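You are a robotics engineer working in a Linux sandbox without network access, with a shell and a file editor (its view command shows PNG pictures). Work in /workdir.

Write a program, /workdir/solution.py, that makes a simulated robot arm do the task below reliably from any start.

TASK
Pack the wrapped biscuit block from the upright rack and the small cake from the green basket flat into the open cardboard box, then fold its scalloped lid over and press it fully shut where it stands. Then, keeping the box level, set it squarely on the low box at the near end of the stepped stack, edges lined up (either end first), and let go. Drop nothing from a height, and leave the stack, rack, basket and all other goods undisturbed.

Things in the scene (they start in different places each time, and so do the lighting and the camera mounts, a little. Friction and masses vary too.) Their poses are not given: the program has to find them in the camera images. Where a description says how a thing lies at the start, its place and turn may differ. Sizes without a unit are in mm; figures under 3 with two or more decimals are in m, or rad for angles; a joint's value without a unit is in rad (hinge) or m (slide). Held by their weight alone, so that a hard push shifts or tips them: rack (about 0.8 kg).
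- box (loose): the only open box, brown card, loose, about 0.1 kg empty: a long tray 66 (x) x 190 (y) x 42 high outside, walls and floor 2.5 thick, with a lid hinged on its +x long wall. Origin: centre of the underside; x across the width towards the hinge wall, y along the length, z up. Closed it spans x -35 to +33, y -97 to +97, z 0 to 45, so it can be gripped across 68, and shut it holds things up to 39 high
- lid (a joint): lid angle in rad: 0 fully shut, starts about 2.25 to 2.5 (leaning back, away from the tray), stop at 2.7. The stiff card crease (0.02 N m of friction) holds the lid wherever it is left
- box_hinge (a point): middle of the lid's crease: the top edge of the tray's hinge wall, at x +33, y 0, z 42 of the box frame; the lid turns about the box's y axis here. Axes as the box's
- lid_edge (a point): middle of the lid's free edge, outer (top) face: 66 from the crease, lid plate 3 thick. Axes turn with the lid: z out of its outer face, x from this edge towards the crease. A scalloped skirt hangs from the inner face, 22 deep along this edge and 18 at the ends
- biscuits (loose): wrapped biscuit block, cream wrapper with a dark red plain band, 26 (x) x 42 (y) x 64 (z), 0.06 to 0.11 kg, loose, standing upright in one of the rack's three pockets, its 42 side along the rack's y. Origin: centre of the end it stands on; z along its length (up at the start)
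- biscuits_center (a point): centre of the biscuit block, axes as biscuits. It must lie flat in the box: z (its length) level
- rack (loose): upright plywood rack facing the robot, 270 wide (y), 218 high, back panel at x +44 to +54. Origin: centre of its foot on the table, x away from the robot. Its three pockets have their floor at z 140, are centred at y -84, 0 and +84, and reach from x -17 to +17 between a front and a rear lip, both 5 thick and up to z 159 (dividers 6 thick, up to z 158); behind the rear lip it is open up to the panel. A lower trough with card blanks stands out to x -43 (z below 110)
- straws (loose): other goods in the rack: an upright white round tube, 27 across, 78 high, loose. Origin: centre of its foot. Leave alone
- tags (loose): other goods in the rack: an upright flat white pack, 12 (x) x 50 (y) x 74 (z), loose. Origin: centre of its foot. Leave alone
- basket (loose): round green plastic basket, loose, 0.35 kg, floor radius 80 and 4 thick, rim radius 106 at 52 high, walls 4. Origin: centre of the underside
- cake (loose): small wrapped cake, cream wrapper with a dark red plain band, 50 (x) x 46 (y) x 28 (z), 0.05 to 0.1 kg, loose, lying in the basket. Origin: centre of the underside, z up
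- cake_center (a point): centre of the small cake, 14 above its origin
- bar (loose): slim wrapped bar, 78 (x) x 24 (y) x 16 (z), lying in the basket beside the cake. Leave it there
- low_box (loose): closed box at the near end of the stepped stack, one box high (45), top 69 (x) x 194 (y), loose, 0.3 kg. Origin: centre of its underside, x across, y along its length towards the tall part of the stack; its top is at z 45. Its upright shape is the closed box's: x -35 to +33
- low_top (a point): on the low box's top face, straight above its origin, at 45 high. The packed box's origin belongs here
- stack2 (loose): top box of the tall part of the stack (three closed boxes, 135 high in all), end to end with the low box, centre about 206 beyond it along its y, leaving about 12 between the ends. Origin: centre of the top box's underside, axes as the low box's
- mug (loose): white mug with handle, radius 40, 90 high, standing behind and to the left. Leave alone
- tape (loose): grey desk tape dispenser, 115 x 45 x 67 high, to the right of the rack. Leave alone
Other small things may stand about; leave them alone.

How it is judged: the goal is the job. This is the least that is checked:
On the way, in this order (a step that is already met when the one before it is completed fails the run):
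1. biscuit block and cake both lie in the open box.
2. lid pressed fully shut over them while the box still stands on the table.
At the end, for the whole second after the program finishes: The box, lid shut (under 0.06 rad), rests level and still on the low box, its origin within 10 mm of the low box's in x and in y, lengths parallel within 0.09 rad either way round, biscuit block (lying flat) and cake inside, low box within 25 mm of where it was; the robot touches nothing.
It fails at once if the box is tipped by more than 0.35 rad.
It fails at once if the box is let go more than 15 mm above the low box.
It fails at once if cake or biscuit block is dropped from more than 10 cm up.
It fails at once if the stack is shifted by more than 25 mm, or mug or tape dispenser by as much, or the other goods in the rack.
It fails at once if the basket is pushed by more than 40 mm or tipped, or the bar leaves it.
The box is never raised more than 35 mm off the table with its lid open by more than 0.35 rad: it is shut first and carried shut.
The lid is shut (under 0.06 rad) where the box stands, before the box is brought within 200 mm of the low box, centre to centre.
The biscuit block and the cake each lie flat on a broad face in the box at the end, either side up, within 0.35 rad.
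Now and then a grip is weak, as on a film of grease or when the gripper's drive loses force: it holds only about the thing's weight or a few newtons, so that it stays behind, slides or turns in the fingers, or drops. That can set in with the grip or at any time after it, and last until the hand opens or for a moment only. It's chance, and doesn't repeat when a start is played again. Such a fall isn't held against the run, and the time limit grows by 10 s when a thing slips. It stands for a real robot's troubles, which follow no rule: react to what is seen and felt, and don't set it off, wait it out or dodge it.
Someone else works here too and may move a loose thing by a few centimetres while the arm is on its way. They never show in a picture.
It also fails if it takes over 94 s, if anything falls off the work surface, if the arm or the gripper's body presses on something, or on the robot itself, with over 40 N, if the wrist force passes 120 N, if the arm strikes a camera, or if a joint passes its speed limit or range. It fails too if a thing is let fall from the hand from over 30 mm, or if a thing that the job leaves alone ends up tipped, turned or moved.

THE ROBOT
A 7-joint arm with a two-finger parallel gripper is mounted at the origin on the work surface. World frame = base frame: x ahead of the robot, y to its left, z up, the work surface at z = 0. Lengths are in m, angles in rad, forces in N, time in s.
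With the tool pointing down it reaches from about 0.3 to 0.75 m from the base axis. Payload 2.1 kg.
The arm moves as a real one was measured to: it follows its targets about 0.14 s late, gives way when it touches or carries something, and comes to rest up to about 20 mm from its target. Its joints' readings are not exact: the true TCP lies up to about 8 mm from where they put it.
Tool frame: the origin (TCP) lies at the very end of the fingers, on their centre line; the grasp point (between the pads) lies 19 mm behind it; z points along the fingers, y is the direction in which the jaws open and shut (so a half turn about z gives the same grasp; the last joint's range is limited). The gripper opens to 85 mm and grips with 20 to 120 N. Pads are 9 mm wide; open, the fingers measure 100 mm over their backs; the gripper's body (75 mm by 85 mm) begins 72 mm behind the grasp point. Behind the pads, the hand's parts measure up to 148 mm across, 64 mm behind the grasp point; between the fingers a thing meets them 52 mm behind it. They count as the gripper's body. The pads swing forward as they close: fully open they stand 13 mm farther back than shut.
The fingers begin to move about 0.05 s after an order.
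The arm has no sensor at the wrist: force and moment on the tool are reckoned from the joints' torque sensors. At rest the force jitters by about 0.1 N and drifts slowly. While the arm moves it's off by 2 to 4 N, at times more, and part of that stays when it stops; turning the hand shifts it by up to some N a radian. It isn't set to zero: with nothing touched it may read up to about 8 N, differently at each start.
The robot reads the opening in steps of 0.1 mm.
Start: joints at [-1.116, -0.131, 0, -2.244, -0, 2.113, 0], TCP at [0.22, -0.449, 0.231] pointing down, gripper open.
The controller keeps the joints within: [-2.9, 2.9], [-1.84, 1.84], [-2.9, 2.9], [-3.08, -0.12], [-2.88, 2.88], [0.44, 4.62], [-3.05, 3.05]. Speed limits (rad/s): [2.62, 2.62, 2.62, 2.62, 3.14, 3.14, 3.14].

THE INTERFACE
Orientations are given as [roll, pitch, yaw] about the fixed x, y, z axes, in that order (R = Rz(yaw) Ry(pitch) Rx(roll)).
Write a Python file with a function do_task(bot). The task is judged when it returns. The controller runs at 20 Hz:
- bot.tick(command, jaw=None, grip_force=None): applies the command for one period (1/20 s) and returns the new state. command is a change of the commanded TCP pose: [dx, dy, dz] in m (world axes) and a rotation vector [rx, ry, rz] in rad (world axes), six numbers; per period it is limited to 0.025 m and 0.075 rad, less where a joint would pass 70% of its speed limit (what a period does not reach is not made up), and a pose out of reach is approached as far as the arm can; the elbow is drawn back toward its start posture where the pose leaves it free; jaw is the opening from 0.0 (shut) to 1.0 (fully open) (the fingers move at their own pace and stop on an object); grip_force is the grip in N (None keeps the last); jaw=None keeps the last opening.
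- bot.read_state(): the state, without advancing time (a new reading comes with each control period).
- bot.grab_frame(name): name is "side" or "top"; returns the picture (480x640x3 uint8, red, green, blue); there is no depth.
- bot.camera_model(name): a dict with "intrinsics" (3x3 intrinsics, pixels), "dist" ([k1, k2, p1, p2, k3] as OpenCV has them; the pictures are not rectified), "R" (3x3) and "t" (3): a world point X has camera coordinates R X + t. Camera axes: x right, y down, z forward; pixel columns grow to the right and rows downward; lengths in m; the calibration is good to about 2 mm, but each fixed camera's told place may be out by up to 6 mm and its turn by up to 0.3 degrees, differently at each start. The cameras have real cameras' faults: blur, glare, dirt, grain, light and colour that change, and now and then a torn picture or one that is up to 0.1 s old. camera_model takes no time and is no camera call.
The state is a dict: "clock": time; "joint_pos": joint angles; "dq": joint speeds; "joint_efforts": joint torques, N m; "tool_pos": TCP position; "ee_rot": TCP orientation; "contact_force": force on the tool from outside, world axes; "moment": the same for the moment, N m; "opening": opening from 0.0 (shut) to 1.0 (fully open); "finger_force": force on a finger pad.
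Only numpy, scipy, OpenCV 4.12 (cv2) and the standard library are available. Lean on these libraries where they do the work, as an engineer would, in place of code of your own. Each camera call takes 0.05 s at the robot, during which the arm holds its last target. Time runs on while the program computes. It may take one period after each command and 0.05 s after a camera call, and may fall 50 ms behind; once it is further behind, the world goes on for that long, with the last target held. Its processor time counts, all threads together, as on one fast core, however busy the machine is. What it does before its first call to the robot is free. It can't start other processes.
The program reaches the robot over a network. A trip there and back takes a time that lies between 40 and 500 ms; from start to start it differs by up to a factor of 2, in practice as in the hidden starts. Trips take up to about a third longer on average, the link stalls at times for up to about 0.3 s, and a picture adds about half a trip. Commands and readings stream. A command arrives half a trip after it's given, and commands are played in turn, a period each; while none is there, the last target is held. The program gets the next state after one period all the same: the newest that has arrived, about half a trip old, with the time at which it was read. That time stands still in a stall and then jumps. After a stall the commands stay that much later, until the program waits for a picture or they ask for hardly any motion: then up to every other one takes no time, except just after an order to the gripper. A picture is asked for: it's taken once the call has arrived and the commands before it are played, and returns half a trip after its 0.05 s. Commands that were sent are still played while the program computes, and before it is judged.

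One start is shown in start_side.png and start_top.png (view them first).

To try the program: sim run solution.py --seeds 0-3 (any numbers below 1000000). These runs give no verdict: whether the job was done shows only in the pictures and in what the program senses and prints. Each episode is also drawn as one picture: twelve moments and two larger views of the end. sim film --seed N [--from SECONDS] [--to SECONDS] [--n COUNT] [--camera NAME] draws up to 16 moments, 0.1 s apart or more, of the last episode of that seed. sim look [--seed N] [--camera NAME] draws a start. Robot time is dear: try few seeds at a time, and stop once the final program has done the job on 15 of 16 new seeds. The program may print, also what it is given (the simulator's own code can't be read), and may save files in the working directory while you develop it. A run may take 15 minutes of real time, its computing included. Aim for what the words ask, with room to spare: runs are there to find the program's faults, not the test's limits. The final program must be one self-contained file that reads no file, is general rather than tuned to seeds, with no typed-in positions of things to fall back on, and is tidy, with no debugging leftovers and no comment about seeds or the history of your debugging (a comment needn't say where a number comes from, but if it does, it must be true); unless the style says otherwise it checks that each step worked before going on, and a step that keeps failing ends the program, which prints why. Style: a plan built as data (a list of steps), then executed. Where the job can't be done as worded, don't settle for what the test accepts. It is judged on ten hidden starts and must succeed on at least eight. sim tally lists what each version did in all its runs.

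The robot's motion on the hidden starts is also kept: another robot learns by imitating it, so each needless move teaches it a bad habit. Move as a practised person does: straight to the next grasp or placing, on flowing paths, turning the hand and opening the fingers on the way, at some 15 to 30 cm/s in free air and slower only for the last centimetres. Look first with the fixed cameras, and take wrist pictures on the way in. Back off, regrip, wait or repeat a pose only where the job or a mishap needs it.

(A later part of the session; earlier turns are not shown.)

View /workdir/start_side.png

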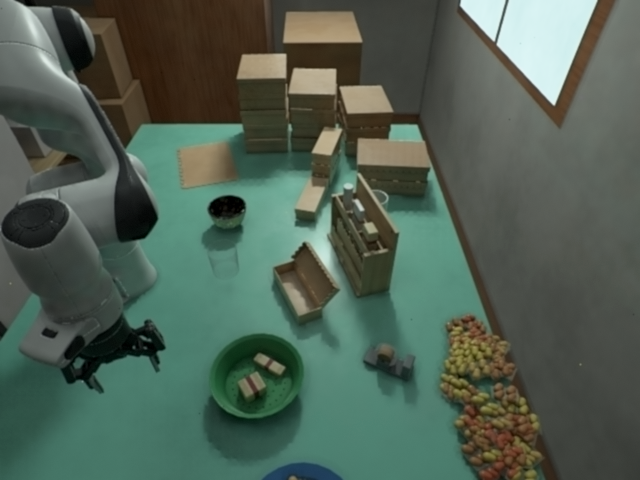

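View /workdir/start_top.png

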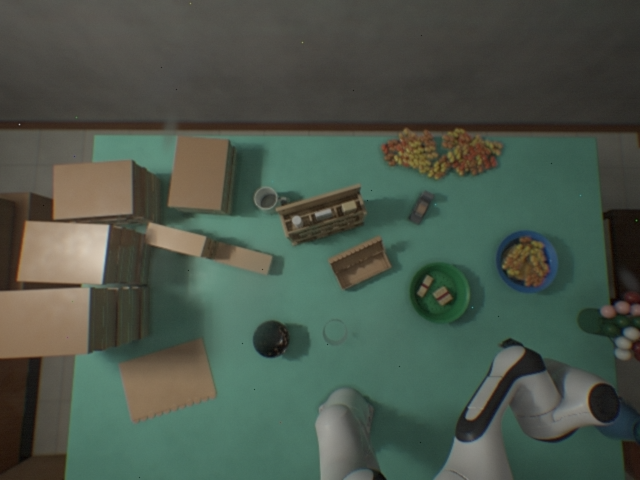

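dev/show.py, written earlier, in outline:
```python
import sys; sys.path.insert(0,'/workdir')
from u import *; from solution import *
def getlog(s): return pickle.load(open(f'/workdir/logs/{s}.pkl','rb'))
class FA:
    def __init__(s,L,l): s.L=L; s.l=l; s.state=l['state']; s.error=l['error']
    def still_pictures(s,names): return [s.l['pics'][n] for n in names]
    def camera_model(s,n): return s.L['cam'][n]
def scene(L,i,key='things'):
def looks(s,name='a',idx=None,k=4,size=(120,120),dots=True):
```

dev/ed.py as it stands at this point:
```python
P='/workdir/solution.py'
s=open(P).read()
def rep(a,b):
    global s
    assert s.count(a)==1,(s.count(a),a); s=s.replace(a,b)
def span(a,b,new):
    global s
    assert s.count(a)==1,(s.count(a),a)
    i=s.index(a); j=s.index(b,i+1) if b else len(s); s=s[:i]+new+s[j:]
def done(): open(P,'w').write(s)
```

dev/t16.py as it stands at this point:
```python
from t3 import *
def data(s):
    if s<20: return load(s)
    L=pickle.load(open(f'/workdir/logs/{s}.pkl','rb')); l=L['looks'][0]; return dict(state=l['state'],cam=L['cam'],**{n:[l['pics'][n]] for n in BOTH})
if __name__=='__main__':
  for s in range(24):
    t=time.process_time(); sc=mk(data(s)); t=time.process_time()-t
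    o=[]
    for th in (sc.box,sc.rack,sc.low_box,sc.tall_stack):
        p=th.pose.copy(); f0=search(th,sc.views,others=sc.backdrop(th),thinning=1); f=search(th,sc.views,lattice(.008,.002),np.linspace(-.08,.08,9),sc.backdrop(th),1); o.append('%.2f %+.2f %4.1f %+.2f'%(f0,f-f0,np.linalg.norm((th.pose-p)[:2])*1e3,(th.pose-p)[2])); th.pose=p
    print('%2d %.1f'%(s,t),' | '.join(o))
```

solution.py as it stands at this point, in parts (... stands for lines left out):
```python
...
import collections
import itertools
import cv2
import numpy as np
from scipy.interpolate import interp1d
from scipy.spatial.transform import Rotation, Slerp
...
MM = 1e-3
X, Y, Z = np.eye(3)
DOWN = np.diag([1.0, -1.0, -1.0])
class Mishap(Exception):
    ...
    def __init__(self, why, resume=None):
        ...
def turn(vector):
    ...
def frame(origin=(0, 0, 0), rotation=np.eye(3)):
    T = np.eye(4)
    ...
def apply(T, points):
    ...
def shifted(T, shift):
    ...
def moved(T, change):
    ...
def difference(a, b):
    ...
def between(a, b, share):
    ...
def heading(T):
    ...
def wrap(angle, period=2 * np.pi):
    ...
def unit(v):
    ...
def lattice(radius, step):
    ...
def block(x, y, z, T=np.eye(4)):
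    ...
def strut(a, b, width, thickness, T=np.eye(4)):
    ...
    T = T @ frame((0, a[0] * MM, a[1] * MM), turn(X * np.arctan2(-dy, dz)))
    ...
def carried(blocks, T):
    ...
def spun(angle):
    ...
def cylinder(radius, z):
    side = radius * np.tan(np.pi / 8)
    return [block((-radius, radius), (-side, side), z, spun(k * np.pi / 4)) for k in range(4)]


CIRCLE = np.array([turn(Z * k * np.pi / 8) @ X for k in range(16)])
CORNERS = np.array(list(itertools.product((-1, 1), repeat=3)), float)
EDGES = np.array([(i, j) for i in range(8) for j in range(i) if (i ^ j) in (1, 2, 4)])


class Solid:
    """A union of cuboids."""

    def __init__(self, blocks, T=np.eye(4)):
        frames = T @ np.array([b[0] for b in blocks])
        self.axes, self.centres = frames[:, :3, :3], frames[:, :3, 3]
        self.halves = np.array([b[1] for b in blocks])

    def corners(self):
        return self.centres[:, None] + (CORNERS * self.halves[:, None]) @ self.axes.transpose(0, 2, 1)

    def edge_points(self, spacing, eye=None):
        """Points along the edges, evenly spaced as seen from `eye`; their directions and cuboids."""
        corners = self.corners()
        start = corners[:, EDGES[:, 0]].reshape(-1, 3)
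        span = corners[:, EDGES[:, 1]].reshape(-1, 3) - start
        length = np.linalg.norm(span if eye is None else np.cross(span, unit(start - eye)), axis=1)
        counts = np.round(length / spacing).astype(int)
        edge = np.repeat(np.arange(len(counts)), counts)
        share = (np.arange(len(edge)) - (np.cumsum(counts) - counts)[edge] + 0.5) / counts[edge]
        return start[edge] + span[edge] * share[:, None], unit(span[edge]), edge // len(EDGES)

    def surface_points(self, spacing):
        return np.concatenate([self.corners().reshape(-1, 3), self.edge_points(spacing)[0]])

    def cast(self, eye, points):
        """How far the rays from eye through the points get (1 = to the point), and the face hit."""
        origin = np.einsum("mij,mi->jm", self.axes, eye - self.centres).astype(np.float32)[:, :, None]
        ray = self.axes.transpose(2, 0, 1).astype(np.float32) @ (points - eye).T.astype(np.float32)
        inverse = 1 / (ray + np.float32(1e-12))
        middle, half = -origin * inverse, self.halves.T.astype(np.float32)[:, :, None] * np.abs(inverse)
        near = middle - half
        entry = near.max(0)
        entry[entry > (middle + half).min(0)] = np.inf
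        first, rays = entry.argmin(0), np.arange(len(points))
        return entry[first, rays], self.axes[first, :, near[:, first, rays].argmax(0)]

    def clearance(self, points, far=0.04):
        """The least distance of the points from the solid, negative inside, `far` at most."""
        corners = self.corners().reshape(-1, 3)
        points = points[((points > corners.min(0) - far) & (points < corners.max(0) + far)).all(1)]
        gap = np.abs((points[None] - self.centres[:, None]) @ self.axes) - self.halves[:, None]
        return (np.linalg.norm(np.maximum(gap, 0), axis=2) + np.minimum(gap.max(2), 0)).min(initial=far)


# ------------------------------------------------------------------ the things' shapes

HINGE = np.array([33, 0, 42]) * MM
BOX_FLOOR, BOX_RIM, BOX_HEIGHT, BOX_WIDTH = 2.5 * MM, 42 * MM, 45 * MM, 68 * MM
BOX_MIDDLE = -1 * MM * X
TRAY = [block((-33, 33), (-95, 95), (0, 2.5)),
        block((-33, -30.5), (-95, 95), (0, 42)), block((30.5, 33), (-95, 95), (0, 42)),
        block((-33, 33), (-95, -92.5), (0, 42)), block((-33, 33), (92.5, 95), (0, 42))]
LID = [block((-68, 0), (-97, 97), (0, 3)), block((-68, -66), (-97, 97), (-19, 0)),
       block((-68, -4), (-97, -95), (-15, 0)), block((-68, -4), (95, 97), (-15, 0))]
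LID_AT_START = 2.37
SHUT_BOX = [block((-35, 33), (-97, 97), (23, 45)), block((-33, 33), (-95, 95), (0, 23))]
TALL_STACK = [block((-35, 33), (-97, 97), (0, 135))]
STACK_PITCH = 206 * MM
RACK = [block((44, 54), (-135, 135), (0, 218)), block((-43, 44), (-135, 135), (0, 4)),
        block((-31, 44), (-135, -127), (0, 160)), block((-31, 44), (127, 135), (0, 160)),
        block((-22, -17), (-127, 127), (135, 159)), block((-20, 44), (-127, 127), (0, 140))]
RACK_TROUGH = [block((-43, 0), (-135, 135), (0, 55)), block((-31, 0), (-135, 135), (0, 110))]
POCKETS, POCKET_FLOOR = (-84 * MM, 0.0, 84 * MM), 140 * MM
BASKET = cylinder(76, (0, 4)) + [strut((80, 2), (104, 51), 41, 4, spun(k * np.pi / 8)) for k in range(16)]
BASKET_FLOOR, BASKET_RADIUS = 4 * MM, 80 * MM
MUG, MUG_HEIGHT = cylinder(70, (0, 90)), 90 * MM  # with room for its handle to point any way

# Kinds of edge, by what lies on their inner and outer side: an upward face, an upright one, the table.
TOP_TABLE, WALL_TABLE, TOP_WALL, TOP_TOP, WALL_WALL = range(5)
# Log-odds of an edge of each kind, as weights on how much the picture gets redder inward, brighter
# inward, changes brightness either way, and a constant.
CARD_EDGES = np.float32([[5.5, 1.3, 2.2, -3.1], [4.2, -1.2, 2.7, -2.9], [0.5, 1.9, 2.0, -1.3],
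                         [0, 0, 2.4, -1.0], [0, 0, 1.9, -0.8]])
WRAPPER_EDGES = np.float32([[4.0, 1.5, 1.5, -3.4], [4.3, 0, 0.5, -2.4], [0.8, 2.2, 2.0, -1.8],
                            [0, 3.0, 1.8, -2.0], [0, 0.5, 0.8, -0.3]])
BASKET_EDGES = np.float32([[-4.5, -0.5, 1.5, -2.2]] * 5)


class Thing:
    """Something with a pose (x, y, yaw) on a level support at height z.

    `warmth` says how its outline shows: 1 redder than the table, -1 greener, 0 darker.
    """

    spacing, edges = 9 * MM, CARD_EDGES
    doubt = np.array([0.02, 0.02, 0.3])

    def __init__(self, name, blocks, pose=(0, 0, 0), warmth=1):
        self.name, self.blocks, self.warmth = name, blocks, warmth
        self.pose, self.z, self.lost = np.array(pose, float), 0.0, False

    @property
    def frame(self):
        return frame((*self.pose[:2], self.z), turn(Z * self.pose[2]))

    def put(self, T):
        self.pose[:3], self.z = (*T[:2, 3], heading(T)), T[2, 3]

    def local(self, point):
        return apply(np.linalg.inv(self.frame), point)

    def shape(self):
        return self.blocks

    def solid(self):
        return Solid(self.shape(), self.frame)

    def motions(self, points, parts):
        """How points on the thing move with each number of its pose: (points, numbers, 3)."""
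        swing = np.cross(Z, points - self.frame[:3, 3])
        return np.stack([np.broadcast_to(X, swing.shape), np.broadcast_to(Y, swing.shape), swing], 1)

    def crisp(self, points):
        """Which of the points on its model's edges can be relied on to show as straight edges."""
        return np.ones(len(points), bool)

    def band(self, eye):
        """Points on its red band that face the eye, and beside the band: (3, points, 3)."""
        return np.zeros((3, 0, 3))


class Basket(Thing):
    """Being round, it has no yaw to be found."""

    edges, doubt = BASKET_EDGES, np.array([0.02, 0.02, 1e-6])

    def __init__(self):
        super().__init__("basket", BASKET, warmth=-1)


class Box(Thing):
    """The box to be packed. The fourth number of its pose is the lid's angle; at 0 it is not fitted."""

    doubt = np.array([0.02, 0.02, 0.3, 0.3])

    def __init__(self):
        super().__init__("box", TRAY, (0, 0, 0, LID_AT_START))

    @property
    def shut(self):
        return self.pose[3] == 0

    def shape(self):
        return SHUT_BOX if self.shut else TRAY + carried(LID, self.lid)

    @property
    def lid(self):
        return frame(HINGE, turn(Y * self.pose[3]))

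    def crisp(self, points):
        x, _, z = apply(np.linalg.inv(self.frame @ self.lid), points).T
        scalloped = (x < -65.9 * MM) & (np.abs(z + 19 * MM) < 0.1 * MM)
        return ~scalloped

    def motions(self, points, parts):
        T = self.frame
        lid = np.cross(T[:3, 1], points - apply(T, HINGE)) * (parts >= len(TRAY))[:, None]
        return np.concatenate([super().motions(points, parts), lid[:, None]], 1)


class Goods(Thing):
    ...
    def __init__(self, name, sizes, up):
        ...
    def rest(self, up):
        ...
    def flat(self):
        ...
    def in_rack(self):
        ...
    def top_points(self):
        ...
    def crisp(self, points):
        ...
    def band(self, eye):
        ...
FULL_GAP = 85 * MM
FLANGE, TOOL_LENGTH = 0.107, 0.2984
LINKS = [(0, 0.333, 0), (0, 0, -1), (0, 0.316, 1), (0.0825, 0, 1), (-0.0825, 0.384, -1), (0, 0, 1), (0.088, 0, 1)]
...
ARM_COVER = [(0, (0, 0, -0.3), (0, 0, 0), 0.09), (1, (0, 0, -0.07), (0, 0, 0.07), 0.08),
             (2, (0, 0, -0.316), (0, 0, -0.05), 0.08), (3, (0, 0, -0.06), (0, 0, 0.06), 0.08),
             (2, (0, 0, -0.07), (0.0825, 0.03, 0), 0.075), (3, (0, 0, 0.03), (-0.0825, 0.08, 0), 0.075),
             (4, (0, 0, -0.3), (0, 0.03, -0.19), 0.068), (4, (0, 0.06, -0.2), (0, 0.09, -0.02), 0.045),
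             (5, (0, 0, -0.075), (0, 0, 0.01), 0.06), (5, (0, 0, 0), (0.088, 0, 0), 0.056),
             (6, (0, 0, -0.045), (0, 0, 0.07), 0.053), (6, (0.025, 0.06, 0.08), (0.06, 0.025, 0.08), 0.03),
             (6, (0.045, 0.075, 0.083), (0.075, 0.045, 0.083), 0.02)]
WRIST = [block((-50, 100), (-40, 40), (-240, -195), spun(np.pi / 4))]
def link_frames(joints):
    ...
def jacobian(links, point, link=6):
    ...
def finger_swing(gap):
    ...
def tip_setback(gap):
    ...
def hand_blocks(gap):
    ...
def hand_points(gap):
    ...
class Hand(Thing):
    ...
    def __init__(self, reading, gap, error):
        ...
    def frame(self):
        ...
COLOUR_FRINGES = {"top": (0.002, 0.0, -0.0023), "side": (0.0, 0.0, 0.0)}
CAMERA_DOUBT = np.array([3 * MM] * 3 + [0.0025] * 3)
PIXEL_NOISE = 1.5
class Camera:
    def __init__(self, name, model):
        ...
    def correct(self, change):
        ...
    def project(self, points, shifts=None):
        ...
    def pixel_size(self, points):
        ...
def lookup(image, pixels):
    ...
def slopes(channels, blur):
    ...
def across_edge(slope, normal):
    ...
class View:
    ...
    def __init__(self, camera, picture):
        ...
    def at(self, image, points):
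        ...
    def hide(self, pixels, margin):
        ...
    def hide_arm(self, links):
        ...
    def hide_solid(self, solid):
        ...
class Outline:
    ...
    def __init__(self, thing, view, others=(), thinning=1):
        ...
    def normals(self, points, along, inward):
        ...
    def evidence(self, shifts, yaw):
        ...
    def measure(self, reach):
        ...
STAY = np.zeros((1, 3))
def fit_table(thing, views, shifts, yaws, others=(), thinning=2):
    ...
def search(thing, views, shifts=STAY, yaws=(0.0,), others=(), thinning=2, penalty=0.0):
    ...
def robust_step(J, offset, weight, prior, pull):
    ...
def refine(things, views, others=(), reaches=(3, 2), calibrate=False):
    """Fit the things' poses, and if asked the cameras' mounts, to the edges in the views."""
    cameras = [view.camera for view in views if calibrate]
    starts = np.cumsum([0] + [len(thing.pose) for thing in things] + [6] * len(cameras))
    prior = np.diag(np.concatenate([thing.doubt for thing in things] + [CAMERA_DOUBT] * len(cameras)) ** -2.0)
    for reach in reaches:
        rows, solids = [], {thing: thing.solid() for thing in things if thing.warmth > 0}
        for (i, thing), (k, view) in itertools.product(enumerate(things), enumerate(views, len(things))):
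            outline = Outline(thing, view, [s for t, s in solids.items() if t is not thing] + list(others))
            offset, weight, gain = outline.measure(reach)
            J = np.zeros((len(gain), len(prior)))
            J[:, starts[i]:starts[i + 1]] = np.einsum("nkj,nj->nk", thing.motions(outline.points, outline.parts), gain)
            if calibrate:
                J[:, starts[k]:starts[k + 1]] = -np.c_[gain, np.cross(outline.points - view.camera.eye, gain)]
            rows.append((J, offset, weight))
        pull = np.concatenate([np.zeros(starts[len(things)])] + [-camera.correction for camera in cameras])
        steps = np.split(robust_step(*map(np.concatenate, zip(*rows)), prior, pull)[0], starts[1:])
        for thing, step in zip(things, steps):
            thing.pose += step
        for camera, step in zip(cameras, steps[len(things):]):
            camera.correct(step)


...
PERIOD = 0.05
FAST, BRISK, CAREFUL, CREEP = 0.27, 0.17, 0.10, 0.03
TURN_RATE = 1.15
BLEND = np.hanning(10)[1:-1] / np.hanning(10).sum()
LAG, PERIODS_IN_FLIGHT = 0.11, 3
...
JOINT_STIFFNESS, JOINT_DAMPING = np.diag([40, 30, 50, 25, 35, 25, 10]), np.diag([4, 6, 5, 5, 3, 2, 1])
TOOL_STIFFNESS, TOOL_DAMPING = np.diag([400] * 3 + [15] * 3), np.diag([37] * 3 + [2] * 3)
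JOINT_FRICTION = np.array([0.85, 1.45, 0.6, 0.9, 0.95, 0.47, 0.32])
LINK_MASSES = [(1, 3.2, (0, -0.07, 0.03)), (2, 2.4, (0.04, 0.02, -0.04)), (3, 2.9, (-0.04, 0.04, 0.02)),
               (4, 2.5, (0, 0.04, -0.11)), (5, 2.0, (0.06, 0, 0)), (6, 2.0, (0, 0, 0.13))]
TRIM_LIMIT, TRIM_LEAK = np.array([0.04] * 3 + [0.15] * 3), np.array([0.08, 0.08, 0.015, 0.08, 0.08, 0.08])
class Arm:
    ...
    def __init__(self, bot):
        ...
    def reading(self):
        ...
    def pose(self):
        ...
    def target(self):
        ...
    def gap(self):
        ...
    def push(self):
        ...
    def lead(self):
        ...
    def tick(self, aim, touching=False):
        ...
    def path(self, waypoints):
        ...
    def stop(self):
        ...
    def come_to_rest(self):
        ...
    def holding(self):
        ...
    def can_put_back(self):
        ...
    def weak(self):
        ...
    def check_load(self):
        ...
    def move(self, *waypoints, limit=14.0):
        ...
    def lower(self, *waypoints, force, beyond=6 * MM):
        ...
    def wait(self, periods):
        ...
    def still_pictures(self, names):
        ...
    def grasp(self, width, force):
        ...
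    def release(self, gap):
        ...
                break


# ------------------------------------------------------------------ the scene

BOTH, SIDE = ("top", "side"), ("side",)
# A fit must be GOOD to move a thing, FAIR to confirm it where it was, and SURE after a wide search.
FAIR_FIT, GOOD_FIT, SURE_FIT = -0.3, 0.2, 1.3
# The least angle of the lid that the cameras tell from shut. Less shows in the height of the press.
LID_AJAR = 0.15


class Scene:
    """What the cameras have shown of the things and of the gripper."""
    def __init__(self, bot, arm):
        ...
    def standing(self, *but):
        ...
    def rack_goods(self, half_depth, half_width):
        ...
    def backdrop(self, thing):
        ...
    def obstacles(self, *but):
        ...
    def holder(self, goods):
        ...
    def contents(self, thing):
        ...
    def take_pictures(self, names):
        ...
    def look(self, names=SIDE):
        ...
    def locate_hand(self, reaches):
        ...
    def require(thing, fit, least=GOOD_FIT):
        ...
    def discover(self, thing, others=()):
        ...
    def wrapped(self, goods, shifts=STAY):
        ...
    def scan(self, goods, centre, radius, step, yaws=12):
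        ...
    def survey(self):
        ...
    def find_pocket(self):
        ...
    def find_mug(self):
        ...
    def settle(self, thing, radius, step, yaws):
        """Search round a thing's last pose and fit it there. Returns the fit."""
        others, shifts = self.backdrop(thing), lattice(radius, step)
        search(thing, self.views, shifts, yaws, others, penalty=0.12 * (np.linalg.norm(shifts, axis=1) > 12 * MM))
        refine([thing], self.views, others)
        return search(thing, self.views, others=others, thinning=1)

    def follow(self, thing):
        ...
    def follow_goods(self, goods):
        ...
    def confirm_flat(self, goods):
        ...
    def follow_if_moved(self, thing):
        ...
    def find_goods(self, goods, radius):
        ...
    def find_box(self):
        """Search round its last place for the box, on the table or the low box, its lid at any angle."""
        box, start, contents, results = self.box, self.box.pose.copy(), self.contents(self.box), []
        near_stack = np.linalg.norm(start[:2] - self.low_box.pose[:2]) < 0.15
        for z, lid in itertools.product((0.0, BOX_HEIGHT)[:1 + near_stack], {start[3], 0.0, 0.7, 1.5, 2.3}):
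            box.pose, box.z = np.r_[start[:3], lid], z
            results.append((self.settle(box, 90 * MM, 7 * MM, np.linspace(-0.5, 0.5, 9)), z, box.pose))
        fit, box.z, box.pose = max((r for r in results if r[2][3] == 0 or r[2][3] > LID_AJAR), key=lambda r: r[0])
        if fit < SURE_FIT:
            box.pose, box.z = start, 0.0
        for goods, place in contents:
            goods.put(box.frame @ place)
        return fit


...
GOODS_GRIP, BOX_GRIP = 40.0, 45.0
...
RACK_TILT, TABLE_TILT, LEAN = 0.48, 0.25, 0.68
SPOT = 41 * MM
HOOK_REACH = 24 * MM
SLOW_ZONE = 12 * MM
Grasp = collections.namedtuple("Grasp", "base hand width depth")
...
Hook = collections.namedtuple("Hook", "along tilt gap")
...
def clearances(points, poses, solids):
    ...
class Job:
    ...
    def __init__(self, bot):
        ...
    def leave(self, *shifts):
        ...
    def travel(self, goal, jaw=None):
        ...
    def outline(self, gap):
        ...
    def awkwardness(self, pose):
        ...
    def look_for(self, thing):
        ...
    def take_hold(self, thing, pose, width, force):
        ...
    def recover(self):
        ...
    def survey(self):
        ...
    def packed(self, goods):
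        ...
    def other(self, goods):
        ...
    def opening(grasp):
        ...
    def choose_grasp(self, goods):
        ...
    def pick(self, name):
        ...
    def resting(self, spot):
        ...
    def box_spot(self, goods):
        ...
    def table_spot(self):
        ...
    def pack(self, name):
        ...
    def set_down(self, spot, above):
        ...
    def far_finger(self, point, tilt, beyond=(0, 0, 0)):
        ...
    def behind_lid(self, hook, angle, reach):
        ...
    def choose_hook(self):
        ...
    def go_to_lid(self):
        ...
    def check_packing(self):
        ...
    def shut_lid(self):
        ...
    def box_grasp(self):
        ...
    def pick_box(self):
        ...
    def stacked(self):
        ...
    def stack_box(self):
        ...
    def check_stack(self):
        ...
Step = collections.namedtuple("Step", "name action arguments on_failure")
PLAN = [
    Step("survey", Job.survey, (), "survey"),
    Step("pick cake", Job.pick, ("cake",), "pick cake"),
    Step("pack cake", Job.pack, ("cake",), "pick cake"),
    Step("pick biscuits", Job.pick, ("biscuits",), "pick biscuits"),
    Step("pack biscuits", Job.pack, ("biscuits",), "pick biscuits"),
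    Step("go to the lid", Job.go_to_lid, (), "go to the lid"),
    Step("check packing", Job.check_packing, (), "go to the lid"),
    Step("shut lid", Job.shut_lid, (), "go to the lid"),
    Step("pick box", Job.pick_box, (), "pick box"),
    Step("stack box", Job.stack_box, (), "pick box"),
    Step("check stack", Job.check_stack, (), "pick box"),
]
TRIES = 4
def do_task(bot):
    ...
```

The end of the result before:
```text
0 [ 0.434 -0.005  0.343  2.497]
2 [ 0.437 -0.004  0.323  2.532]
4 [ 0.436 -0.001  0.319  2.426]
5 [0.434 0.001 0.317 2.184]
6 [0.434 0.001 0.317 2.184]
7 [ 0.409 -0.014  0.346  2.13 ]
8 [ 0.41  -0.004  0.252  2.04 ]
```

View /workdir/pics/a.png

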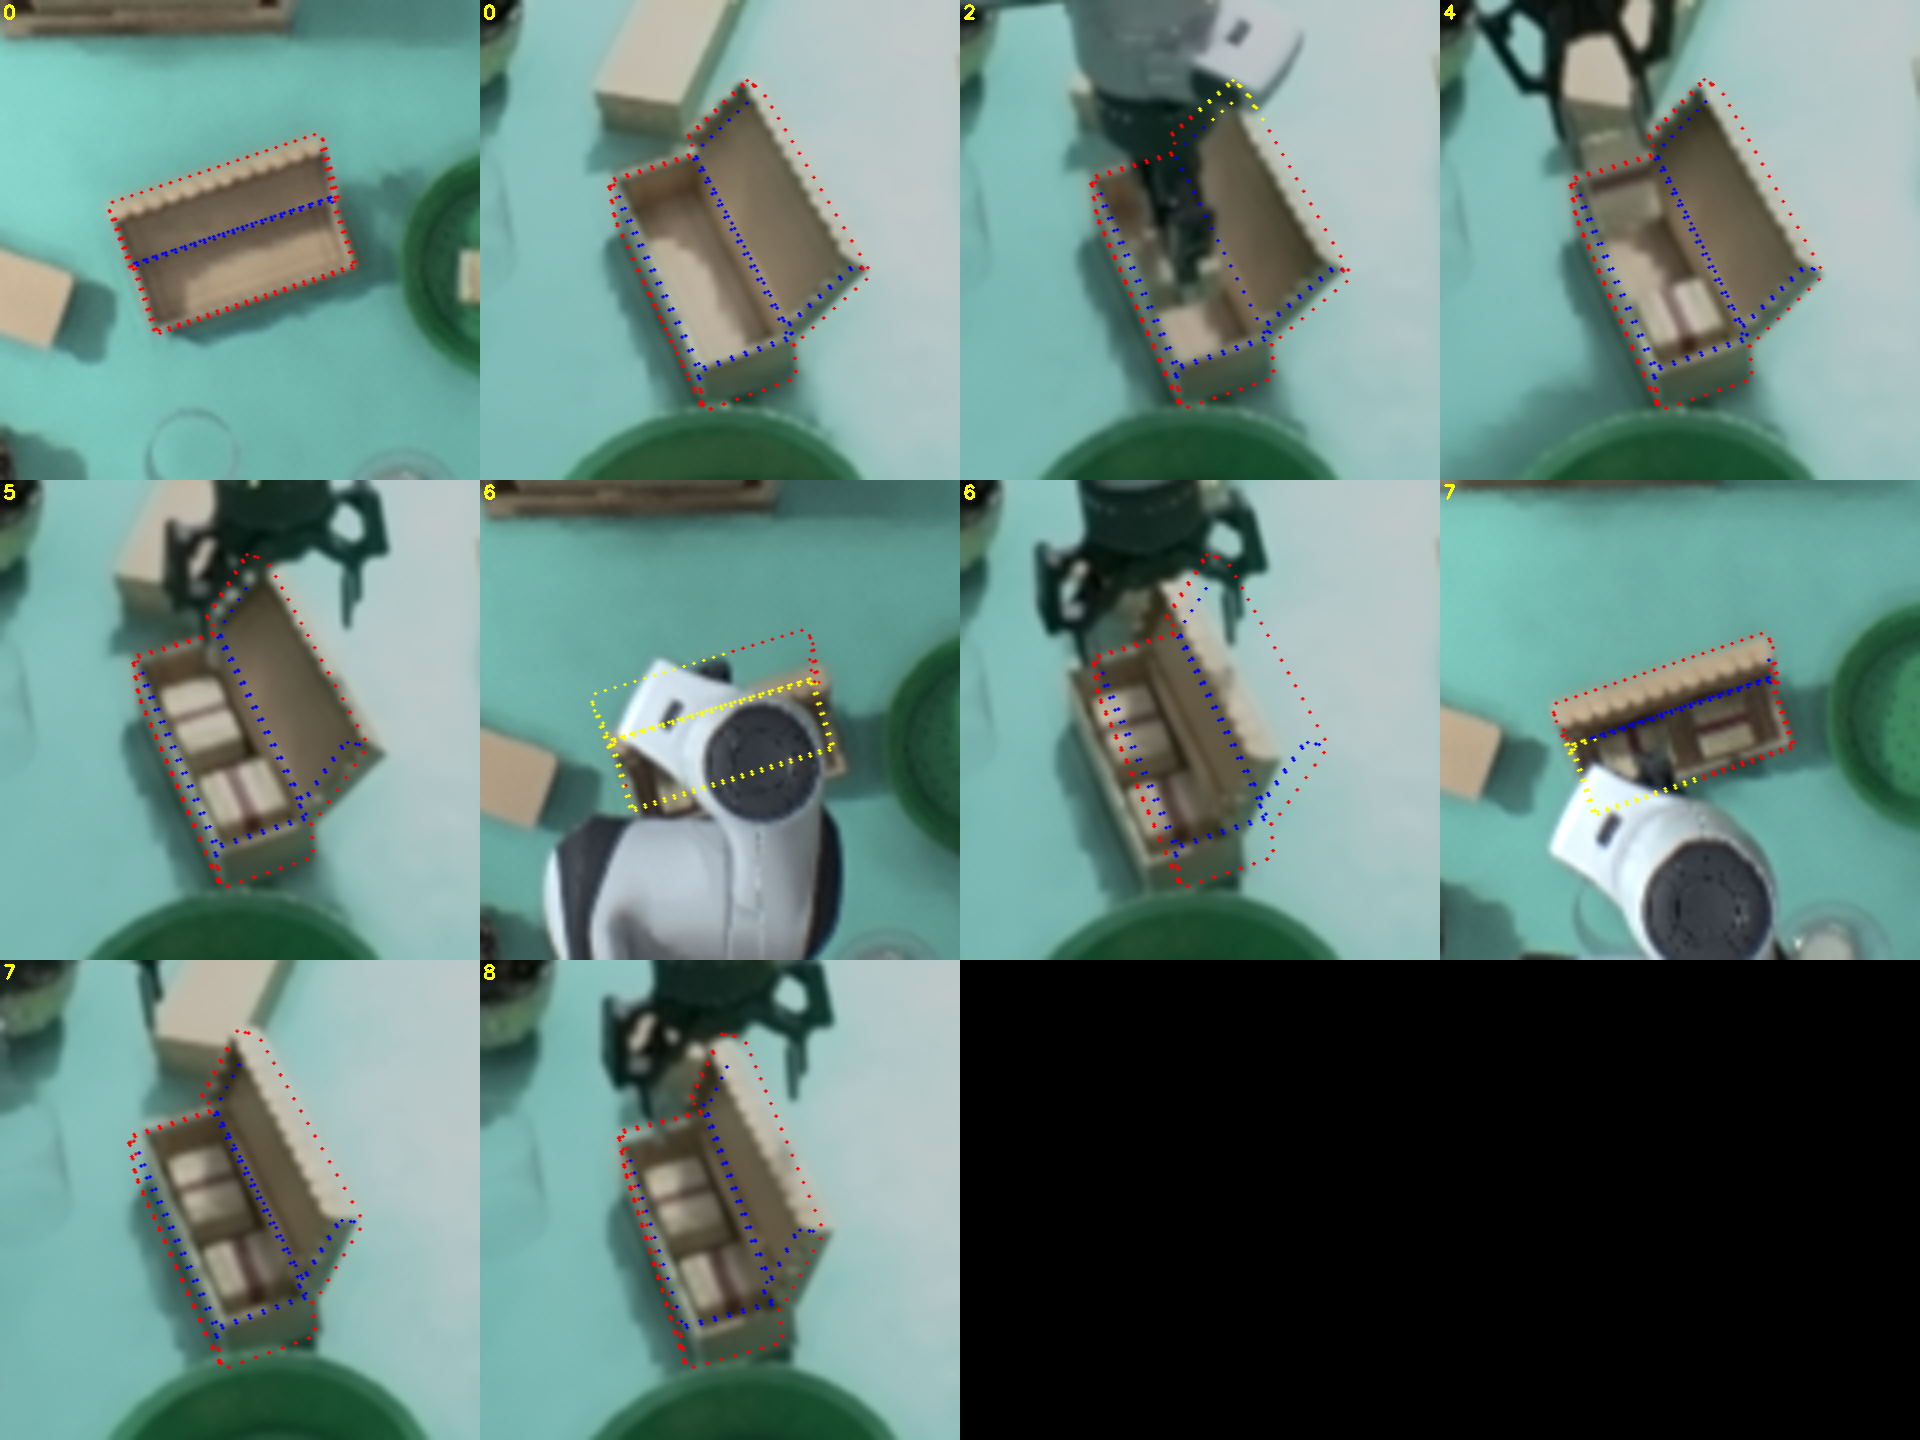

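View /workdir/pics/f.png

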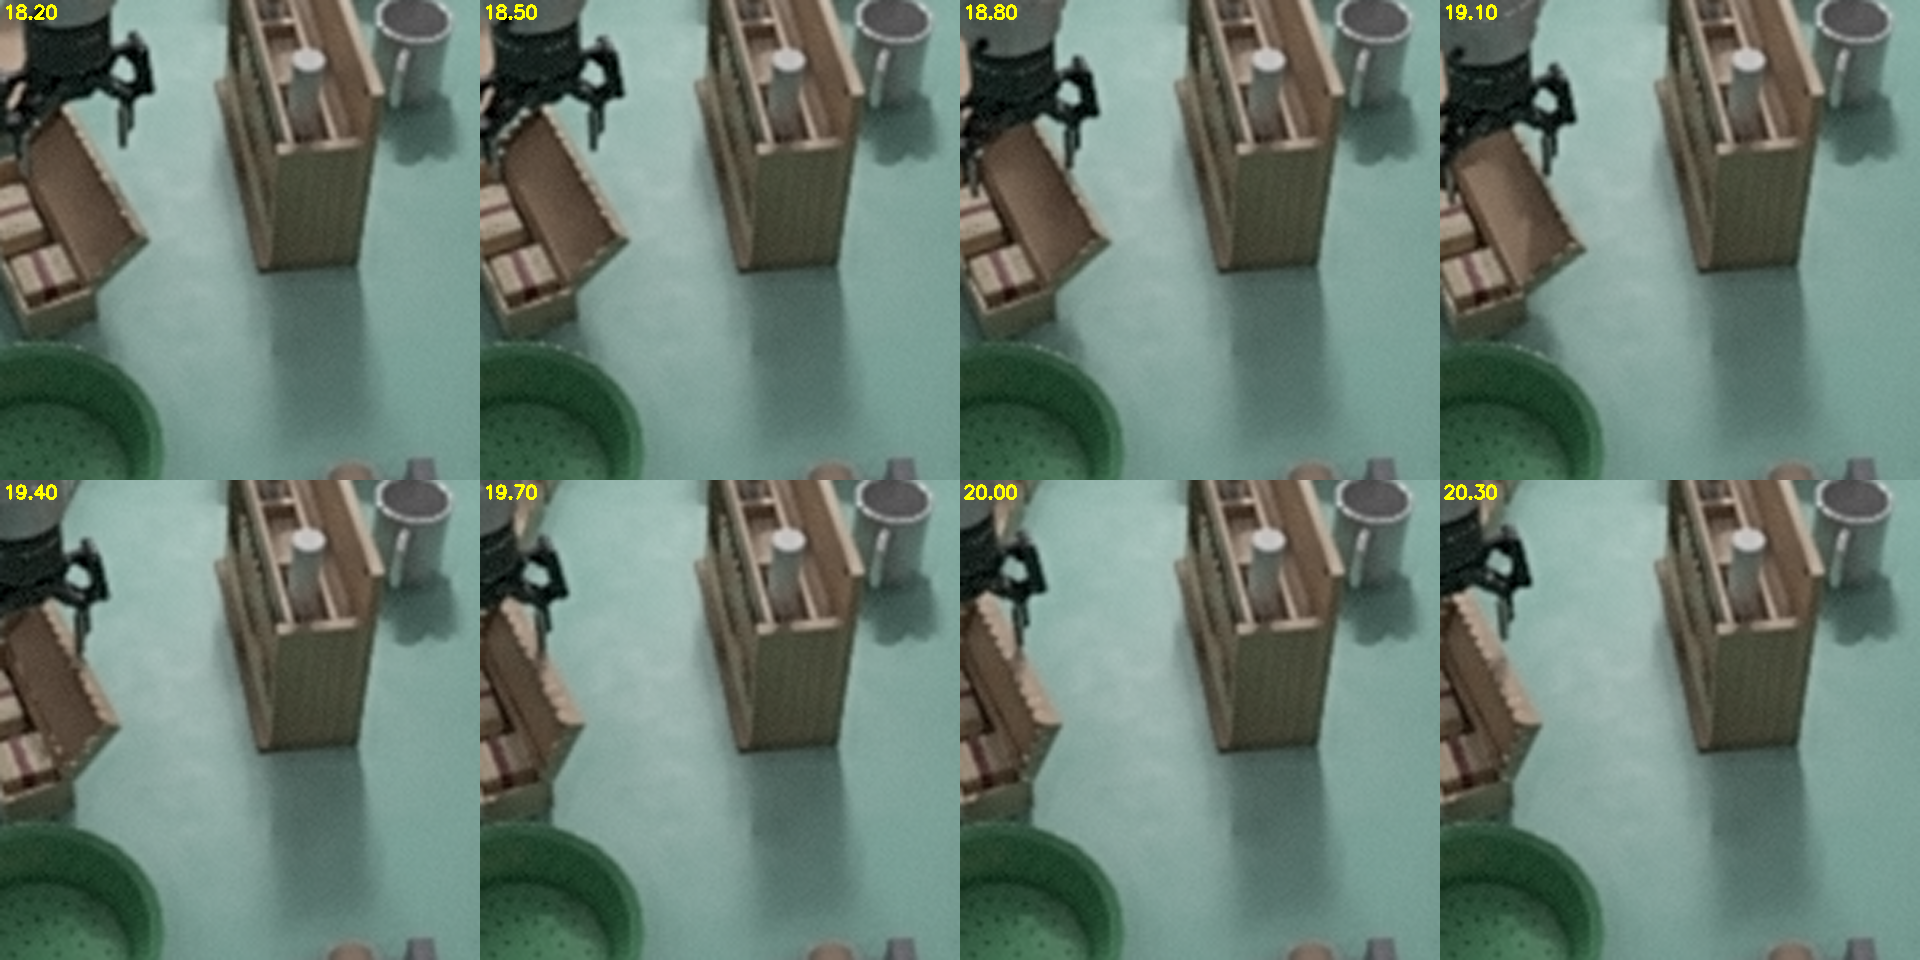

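```bash
cd /workdir/dev && export OMP_NUM_THREADS=1 OPENBLAS_NUM_THREADS=1 && cat > t22.py <<'E'
from show import *
res={}
for s in (10,11,12,21,22,25,26,4,8,20,23,24,27):
    L=getlog(s); p0=scene(L,0).box.pose; o=[]; moved_=s in (8,20,23,24,27)
    sc=scene(L,3); sc.locate_hand((2,))
    for mode,d in (('free',.3),('lock',1e-4)):
        p=p0.copy(); t=''
        for i in (2,4,5):
            if s==4 and i>2: continue
            sc=scene(L,i,'before'); sc.locate_hand((2,)); sc.box.pose=p.copy(); Box.doubt=np.array([.02,.02,.3,d])
            f=sc.settle(sc.box,.06,.005,np.linspace(-.3,.3,7)); p=sc.box.pose.copy(); e=(p-p0)*1e3; t+=' %5.2f[%5.1f %5.1f %3.0f %4.0f]'%(f,*e)
            if not moved_: res.setdefault(mode,[]).append(e)
        o.append(t)
    print('%2d'%s,' |'.join(o))
for m,e in res.items(): print(m,np.mean(e,0),np.std(e,0))
E
python3 t22.py
```

```text
10   0.26[ -1.2   1.0  13   27]  0.45[ -0.9  -1.5  14    7]  0.79[ -0.4  -0.3   6    4] |  0.25[ -0.5   0.3   7    0]  0.46[ -0.9  -1.6  12    0]  0.79[ -0.4  -0.4   5    0]
11   0.54[ -1.6  -0.4   8   27]  0.64[ -2.1  -2.5   8   32]  1.35[ -0.9  -1.0  -2   11] |  0.53[ -0.6  -0.4   4    0]  0.67[ -1.1  -2.7   6    0]  1.36[ -0.4  -1.0  -0    0]
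12   1.12[  1.2   0.3  -1  -24]  1.31[  0.7   1.1  -3  -14]  1.42[  0.3   0.5  -3   -7] |  1.17[  0.7   0.3   2   -0]  1.36[  0.4   1.0  -1   -0]  1.43[  0.0   0.4  -2   -0]
21   0.85[ -0.6   0.1   6    1]  0.91[ -0.7   0.8   2    8]  1.11[  0.1  -0.5   3  -18] |  0.85[ -0.6   0.1   6   -0]  0.92[ -0.4   0.7   1    0]  1.10[ -0.1  -0.2   3   -0]
22   0.86[ -1.5   0.9  11   25]  1.45[ -1.0  -2.0   9   19]  1.81[ -0.6  -1.6   7    3] |  0.89[ -0.9   0.6   8    0]  1.45[ -0.6  -2.1   6    0]  1.81[ -0.6  -1.6   6    0]
25   1.16[  0.7  -0.8  -1  -19]  1.24[ -0.3  -0.3  -1    2]  1.44[  1.9  -1.2   5  -44] |  1.15[  0.1  -0.6  -2   -0]  1.24[ -0.3  -0.2  -3   -0]  1.45[  0.3  -1.0  -0   -0]
26   0.65[  2.7   1.5 -20   37]  0.59[  1.8   4.0 -23  -67]  0.77[  0.5   6.1 -25 -311] |  0.54[  2.8   1.4 -20    0]  0.61[  1.0   4.7 -20   -0]  0.70[ -1.1  11.0 -33   -0]
 4   0.98[ -0.0   0.9  -9   37] |  1.01[  0.5   0.7 -12    0]
 8   0.55[  8.5  13.5   5   21]  0.66[  8.6  12.9   7   24]  0.91[  9.3  13.0   1    4] |  0.55[  8.9  13.4   3    0]  0.66[  9.0  12.7   2    0]  0.91[  9.3  13.0   1    0]
20   1.04[-21.9  15.6   3    8]  1.38[-21.7  15.1   5    2]  1.69[-21.9  15.3   9  -15] |  1.04[-21.5  15.3   4    0]  1.38[-21.7  15.1   4    0]  1.68[-22.2  15.4   6   -0]
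23   0.66[ 19.2  16.4  17   26]  0.96[ 20.6  16.7   5   24]  0.58[ 19.5  16.1  17   18] |  0.67[ 19.7  16.0  15    0]  0.97[ 20.8  16.3   3    0]  0.55[ 20.2  15.9  10    0]
24   0.88[-31.4 -14.5  -1   15]  0.76[-32.1 -14.9   5   32]  0.85[-31.4 -14.9   1    6] |  0.88[-31.0 -14.5  -3    0]  0.77[-31.4 -15.1   0    0]  0.85[-31.3 -15.0   1    0]
27   0.73[-27.6  18.8   7   31]  1.07[-27.3  18.1   2   22]  1.35[-27.0  18.3   2   14] |  0.74[-26.9  18.2   3    0]  1.07[-26.9  17.6   0    0]  1.35[-26.9  18.0   3    0]
free [ -0.087   0.243   0.074 -12.091] [ 1.202  1.88  10.798 70.125]
lock [-0.119  0.427 -1.229  0.   ] [ 0.85   2.717 10.605  0.   ]
```

```bash
cd /workdir/dev && export OMP_NUM_THREADS=1 OPENBLAS_NUM_THREADS=1 && sed -e 's/^res={}/res={}; import solution; Box.crisp=lambda s,p:np.ones(len(p),bool); D=float(sys.argv[1]); solution.LID[1]=block((-68,-66),(-97,97),(-D,0))/' t22.py > t23.py; for d in 19 21; do python3 t23.py $d; done
```

```text
10   0.20[ -1.2   1.0  12   25]  0.39[ -1.0  -1.5  13    7]  0.66[ -0.4  -0.3   7    5] |  0.19[ -0.5   0.3   6    0]  0.40[ -0.9  -1.7  12    0]  0.66[ -0.4  -0.4   5    0]
11   0.55[ -1.3  -0.3   5   19]  0.66[ -2.1  -2.9   9   28]  1.29[ -0.8  -1.0  -1    6] |  0.55[ -0.6  -0.4   3    0]  0.68[ -1.1  -2.9   7    0]  1.30[ -0.5  -1.0   1    0]
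12   1.16[  1.2   0.3  -1  -35]  1.34[  0.6   0.8  -3  -23]  1.39[  0.2   0.3  -2  -16] |  1.18[  0.2   0.2   5   -0]  1.39[ -0.2   0.6   4   -0]  1.44[ -0.4   0.4   2   -0]
21   0.71[ -0.6   0.1   7   -0]  0.80[ -0.7   0.7   3    3]  0.95[  0.0  -0.6   6  -25] |  0.71[ -0.6   0.1   7   -0]  0.80[ -0.6   0.7   2    0]  0.93[ -0.3  -0.3   6   -0]
22   0.82[ -1.4   0.8   9   22]  1.28[ -0.9  -2.1   9   11]  1.65[ -0.6  -1.6   6    4] |  0.84[ -0.8   0.6   6    0]  1.28[ -0.7  -2.1   7    0]  1.64[ -0.5  -1.6   6    0]
25   1.12[  0.9  -0.9  -2  -34]  1.16[ -0.1  -0.5  -1  -16]  1.33[ -0.3  -1.1  -1  -10] |  1.07[ -0.2  -0.5  -2   -0]  1.15[ -0.5  -0.1  -2   -0]  1.32[ -0.6  -1.0  -2   -0]
26   0.63[  2.5   2.2 -18  -91]  0.68[  1.6   3.4 -20  -82]  0.79[  3.4  -1.2 -18  -83] |  0.59[  2.7   1.3 -21   -0]  0.71[  0.1   4.3 -20   -0]  0.80[  2.1  -1.6 -17   -0]
 4   1.00[ -0.0   0.6  -9   10] |  1.00[  0.1   0.5  -9    0]
 8   0.53[  8.5  13.5   4   19]  0.63[  8.6  12.9   5   21]  0.87[  9.2  13.1   2    7] |  0.52[  8.9  13.4   3    0]  0.62[  9.1  12.7   2    0]  0.86[  9.3  13.0   1    0]
20   0.92[-21.8  15.5   4    6]  1.24[-21.7  15.1   4   -0]  1.48[-21.9  15.3   9  -12] |  0.92[-21.6  15.3   4    0]  1.24[-21.7  15.1   4    0]  1.47[-22.2  15.5   6   -0]
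23   0.58[ 19.3  16.4  16   27]  0.89[ 20.4  16.6   5   20]  0.50[ 19.5  16.1  17   17] |  0.59[ 19.8  16.0  14    0]  0.89[ 20.7  16.2   3    0]  0.48[ 20.2  15.8  11    0]
24   0.71[-31.4 -14.5  -1   14]  0.65[-32.1 -15.2   5   24]  0.71[-31.4 -15.0   1    5] |  0.71[-31.0 -14.5  -3    0]  0.66[-31.5 -15.1   1    0]  0.70[-31.3 -15.0   1    0]
27   0.72[-27.6  18.8   7   30]  0.96[-27.3  18.0   3   22]  1.29[-26.9  18.5   1   19] |  0.73[-26.8  18.1   2    0]  0.97[-26.9  17.4   2    0]  1.28[-26.8  17.9   3    0]
free [ -0.037  -0.17    0.606 -12.392] [ 1.293  1.377  9.239 33.726]
lock [-0.179 -0.206  0.377 -0.   ] [0.88  1.421 8.886 0.   ]
10   0.20[ -1.2   1.1  13   29]  0.38[ -0.8  -1.1  11   12]  0.66[ -0.4  -0.3   6    8] |  0.19[ -0.4   0.3   6    0]  0.39[ -0.7  -1.5  10    0]  0.66[ -0.3  -0.4   5    0]
11   0.56[ -1.7  -0.3   8   33]  0.66[ -2.2  -2.7  10   40]  1.29[ -1.0  -0.9  -0   19] |  0.55[ -0.3  -0.4   3    0]  0.67[ -0.9  -2.7   6    0]  1.29[ -0.3  -1.0  -3    0]
12   1.18[  1.1   0.4   1  -19]  1.37[  0.5   1.2  -1   -7]  1.43[  0.1   0.5  -0   -0] |  1.19[  0.6   0.3   4   -0]  1.40[  0.3   0.8   1   -0]  1.42[  0.0   0.5  -0   -0]
21   0.72[ -0.6   0.2   7    4]  0.82[ -0.7   0.8   2    9]  0.96[  0.1  -0.5   3  -19] |  0.72[ -0.5   0.1   6    0]  0.83[ -0.4   0.7   0    0]  0.94[ -0.2  -0.3   5   -0]
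22   0.81[ -1.5   0.9  10   30]  1.28[ -1.0  -2.0   9   19]  1.64[ -0.7  -1.6   7   13] |  0.83[ -0.7   0.6   6    0]  1.28[ -0.4  -2.0   5    0]  1.65[ -0.4  -1.6   5    0]
25   1.13[  0.6  -0.8   1  -20]  1.17[ -0.2  -0.3  -0   -1]  1.34[ -0.4  -1.0  -0    2] |  1.10[ -0.1  -0.5  -1   -0]  1.17[ -0.3  -0.2  -1   -0]  1.34[ -0.4  -1.0  -1   -0]
26   0.63[  2.6   1.9 -16  -64]  0.68[  1.6   3.8 -17  -67]  0.71[  0.7   5.2 -16  -44] |  0.59[  2.6   1.4 -19   -0]  0.70[  0.2   4.1 -16   -0]  0.80[ -1.3   8.8 -30   -0]
 4   0.97[ -0.2   0.7  -7   23] |  0.97[  0.3   0.7  -8    0]
 8   0.51[  8.5  13.6   5   28]  0.59[  8.5  13.0   8   31]  0.83[  9.1  13.2   4   18] |  0.50[  9.0  13.4   3    0]  0.58[  9.1  12.9   3    0]  0.83[  9.4  13.0   3    0]
20   0.89[-21.9  15.6   4   11]  1.20[-21.7  15.2   8   11]  1.41[-22.0  15.2   9  -10] |  0.88[-21.5  15.3   4    0]  1.18[-21.6  15.0   6    0]  1.42[-22.1  15.4   7    0]
23   0.59[ 19.3  16.5  16   31]  0.89[ 20.6  16.8   6   31]  0.51[ 19.2  16.0  21   19] |  0.58[ 19.8  16.0  14    0]  0.90[ 21.0  16.4   1    0]  0.50[ 20.1  15.8  12    0]
24   0.71[-31.4 -14.4  -1   16]  0.65[-32.2 -15.0   5   37]  0.72[-31.4 -14.9   0   11] |  0.70[-31.0 -14.5  -3    0]  0.67[-31.3 -15.0  -1    0]  0.71[-31.2 -14.9   0    0]
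27   0.72[-27.8  18.9   9   42]  0.96[-27.4  18.1   3   28]  1.29[-27.1  18.6   1   31] |  0.73[-26.7  18.1   4    0]  0.97[-26.7  17.5  -0    0]  1.26[-26.8  17.8   3    0]
free [-0.241  0.233  1.368 -0.101] [ 1.098  1.738  8.536 28.6  ]
lock [-0.168  0.316 -0.758  0.   ] [0.715 2.297 9.403 0.   ]
```

```bash
cd /workdir/dev && export OMP_NUM_THREADS=1 OPENBLAS_NUM_THREADS=1 && cat > e.py <<'E'
from ed import *
span('''    def crisp(self, points):
        x, _, z = apply''','''    def motions(self, points, parts):
        T = self.frame''','')
rep('block((-68, -66), (-97, 97), (-19, 0))','block((-68, -66), (-97, 97), (-20, 0))')
rep('''    """The box to be packed. The fourth number of its pose is the lid's angle; at 0 it is not fitted."""

    doubt = np.array([0.02, 0.02, 0.3, 0.3])
''','''    """The box to be packed. The fourth number of its pose is the lid's angle; at 0 it is not fitted."""
''')
rep('''    def shape(self):
        return SHUT_BOX if''','''    def doubt(self, views):
        """The crease holds the lid still, and one camera alone can mistake its scallops for its edge."""
        return super().doubt(views) + [0.3 if len(views) > 1 else 1e-6]

    def shape(self):
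        return SHUT_BOX if''')
rep('''    spacing, edges = 9 * MM, CARD_EDGES
    doubt = np.array([0.02, 0.02, 0.3])
''','''    spacing, edges = 9 * MM, CARD_EDGES
''')
rep('''    def shape(self):
        return self.blocks
''','''    def doubt(self, views):
        """How far fitting it to the views may be expected to change each number of its pose."""
        return [0.02, 0.02, 0.3]

    def shape(self):
        return self.blocks
''')
span('class Basket(Thing):','class Box(Thing):','''class Basket(Thing):
    edges = BASKET_EDGES

    def __init__(self):
        super().__init__("basket", BASKET, warmth=-1)

    def doubt(self, views):
        """Being round, it has no yaw to be found."""
        return super().doubt(views)[:2] + [1e-6]


''')
rep('''    prior = np.diag(np.concatenate([thing.doubt for thing in things] + [CAMERA_DOUBT] * len(cameras)) ** -2.0)''',
'''    prior = np.diag(np.concatenate([thing.doubt(views) for thing in things] + [CAMERA_DOUBT] * len(cameras)) ** -2.0)''')
rep('''        others, shifts = self.backdrop(thing), lattice(radius, step)
        search(thing, self.views, shifts, yaws, others, penalty=0.12 * (np.linalg.norm(shifts, axis=1) > 12 * MM))
''','''        others, shifts = self.backdrop(thing), lattice(radius, step)
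        search(thing, self.views, shifts, yaws, others, penalty=0.12 * shifts.any(1))
''')
rep('FAIR_FIT, GOOD_FIT, SURE_FIT = -0.3, 0.2, 1.3','FAIR_FIT, GOOD_FIT, SURE_FIT = -0.4, 0.0, 1.3')
rep('''            results.append((self.settle(box, 90 * MM, 7 * MM, np.linspace(-0.5, 0.5, 9)), z, box.pose))
''','''            self.settle(box, 90 * MM, 7 * MM, np.linspace(-0.5, 0.5, 9))
            results.append((self.settle(box, 12 * MM, 3 * MM, np.linspace(-0.12, 0.12, 7)), z, box.pose))
''')
rep('{start[3], 0.0, 0.7, 1.5, 2.3}','{start[3], 0.0, 0.5, 1.0, 1.5, 2.0, 2.4}')
done()
E
python3 e.py; sed -i "s/for mode,d in (('free',.3),('lock',1e-4))/for mode,d in (('lock',1e-4),)/; s/; Box.doubt=np.array(\[.02,.02,.3,d\])//" t22.py; python3 t22.py; python3 - <<'E'
from show import *
import time
L=getlog(26)
for i in (6,7):
    sc=scene(L,i,'before'); sc.locate_hand((2,)); t=time.process_time(); print(sc.find_box(),sc.box.pose,time.process_time()-t)
from t16 import *
S=pickle.load(open('sc.pkl','rb'))
for s in range(28):
    sc=mk(data(s)); print(s,sc.box.pose,((sc.box.pose-S[s].box.pose)*1e3).round(1) if s<24 else '','%.2f'%search(sc.box,sc.views,others=sc.backdrop(sc.box),thinning=1))
E
```

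```text
10   0.19[ -0.4   0.3   6    0]  0.39[ -0.6  -1.2   9    0]  0.66[ -0.3  -0.4   5    0]
11   0.54[ -0.4  -0.4   2    0]  0.68[ -0.9  -2.5   5    0]  1.29[ -0.4  -0.9  -1    0]
12   1.19[  0.3   0.1   5   -0]  1.40[  0.1   0.8   2   -0]  1.43[ -0.2   0.5   1   -0]
21   0.71[ -0.5   0.1   6    0]  0.81[ -0.5   0.7   1    0]  0.93[ -0.3  -0.2   4   -0]
22   0.84[ -0.7   0.6   6    0]  1.28[ -0.5  -1.9   5    0]  1.64[ -0.5  -1.6   6    0]
25   1.07[ -0.3  -0.4  -1   -0]  1.14[ -0.5  -0.1  -2   -0]  1.32[ -0.6  -0.9  -2   -0]
26   0.60[  2.6   1.3 -21   -0]  0.71[  0.1   4.4 -21   -0]  0.67[  1.4   4.0 -17   -0]
 4   1.01[  0.2   0.6  -9    0]
 8   0.52[  9.1  13.5   2    0]  0.61[  9.1  12.9   3    0]  0.84[  9.4  13.0   2    0]
20   0.91[-21.5  15.2   4    0]  1.23[-21.6  15.0   5    0]  1.46[-22.1  15.4   6    0]
23   0.59[ 19.8  15.9  14    0]  0.89[ 20.9  16.4   2    0]  0.48[ 20.2  15.8  12    0]
24   0.71[-31.0 -14.5  -3    0]  0.67[-31.3 -15.0  -1    0]  0.71[-31.2 -14.9   0    0]
27   0.73[-26.7  18.1   3    0]  0.98[-26.8  17.5   1    0]  1.28[-26.8  17.8   3    0]
lock [-0.118  0.132 -0.521 -0.   ] [0.761 1.579 8.54  0.   ]
1.450043709047379 [ 0.416 -0.013  0.3    0.   ] 0.878960344
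1.9285217053962476 [ 0.415 -0.011  0.321  1.983] 0.9192137579999999
0 [ 0.517 -0.126 -0.096  2.433] [ 0.  -0.   0.1 -0.7] 3.05
1 [0.544 0.114 0.203 2.283] [-0.   0.   0.2  6.6] 2.79
2 [ 0.551 -0.137 -0.377  2.375] [0.  0.1 0.5 0.6] 2.96
3 [ 0.542 -0.137  0.203  2.3  ] [ 0.1  0.1 -0.3 -5.2] 3.56
4 [0.545 0.075 0.131 2.393] [ 0.  -0.1  0.5 -2.3] 2.93
5 [ 0.524  0.023 -0.118  2.273] [  0.1  -0.   -0.1 -14.3] 3.76
6 [ 0.495 -0.109 -0.212  2.471] [-0.1  0.   0.9  5. ] 3.68
7 [ 0.448 -0.101 -0.054  2.316] [ 0.   0.   0.1 -0.6] 2.31
8 [ 0.502  0.011 -0.014  2.444] [-0.  -0.   0.4  8.9] 2.55
9 [ 0.535 -0.156 -0.121  2.438] [  0.3  -0.1   1.  -12.6] 3.51
10 [ 0.563 -0.091 -0.207  2.355] [ 0.  -0.   0.4  0.6] 2.34
11 [ 0.51  -0.04  -0.017  2.281] [-0.  -0.   0.2 -1.1] 2.51
12 [ 0.551  0.112 -0.129  2.328] [-0.  -0.  -0.  -9.9] 3.67
13 [ 0.504 -0.081 -0.08   2.29 ] [  0.1  -0.    0.3 -13.4] 3.69
14 [ 0.519 -0.114 -0.224  2.413] [ 0.1  0.   0.3 -3.5] 3.78
15 [ 0.446 -0.107 -0.321  2.405] [ 0.  -0.   0.1 -4.1] 3.88
16 [ 0.435 -0.    -0.253  2.419] [  0.2  -0.1   1.4 -11.5] 2.92
17 [ 0.456 -0.027  0.009  2.299] [ 0.   0.   0.5 -2.7] 3.00
18 [ 0.526  0.037 -0.027  2.519] [ 0.  -0.   0.7 -6.6] 3.80
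19 [ 0.512  0.104 -0.193  2.313] [ 0.  -0.   0.5 -3.5] 2.99
20 [ 0.467 -0.13  -0.472  2.333] [ 0.1 -0.1  0.4  0.3] 3.23
21 [0.449 0.002 0.006 2.405] [ 0.1 -0.   0.9 -4.7] 2.57
22 [ 0.488 -0.082  0.022  2.352] [-0.  -0.1  0.7  3. ] 3.33
23 [ 0.54  -0.072 -0.113  2.386] [-0.1 -0.2  0.4  1. ] 2.88
24 [ 0.552 -0.004 -0.013  2.369]  2.47
25 [ 0.461  0.039 -0.127  2.254]  3.30
26 [ 0.434 -0.005  0.342  2.479]  2.84
27 [ 0.534 -0.062 -0.327  2.464]  3.06
```

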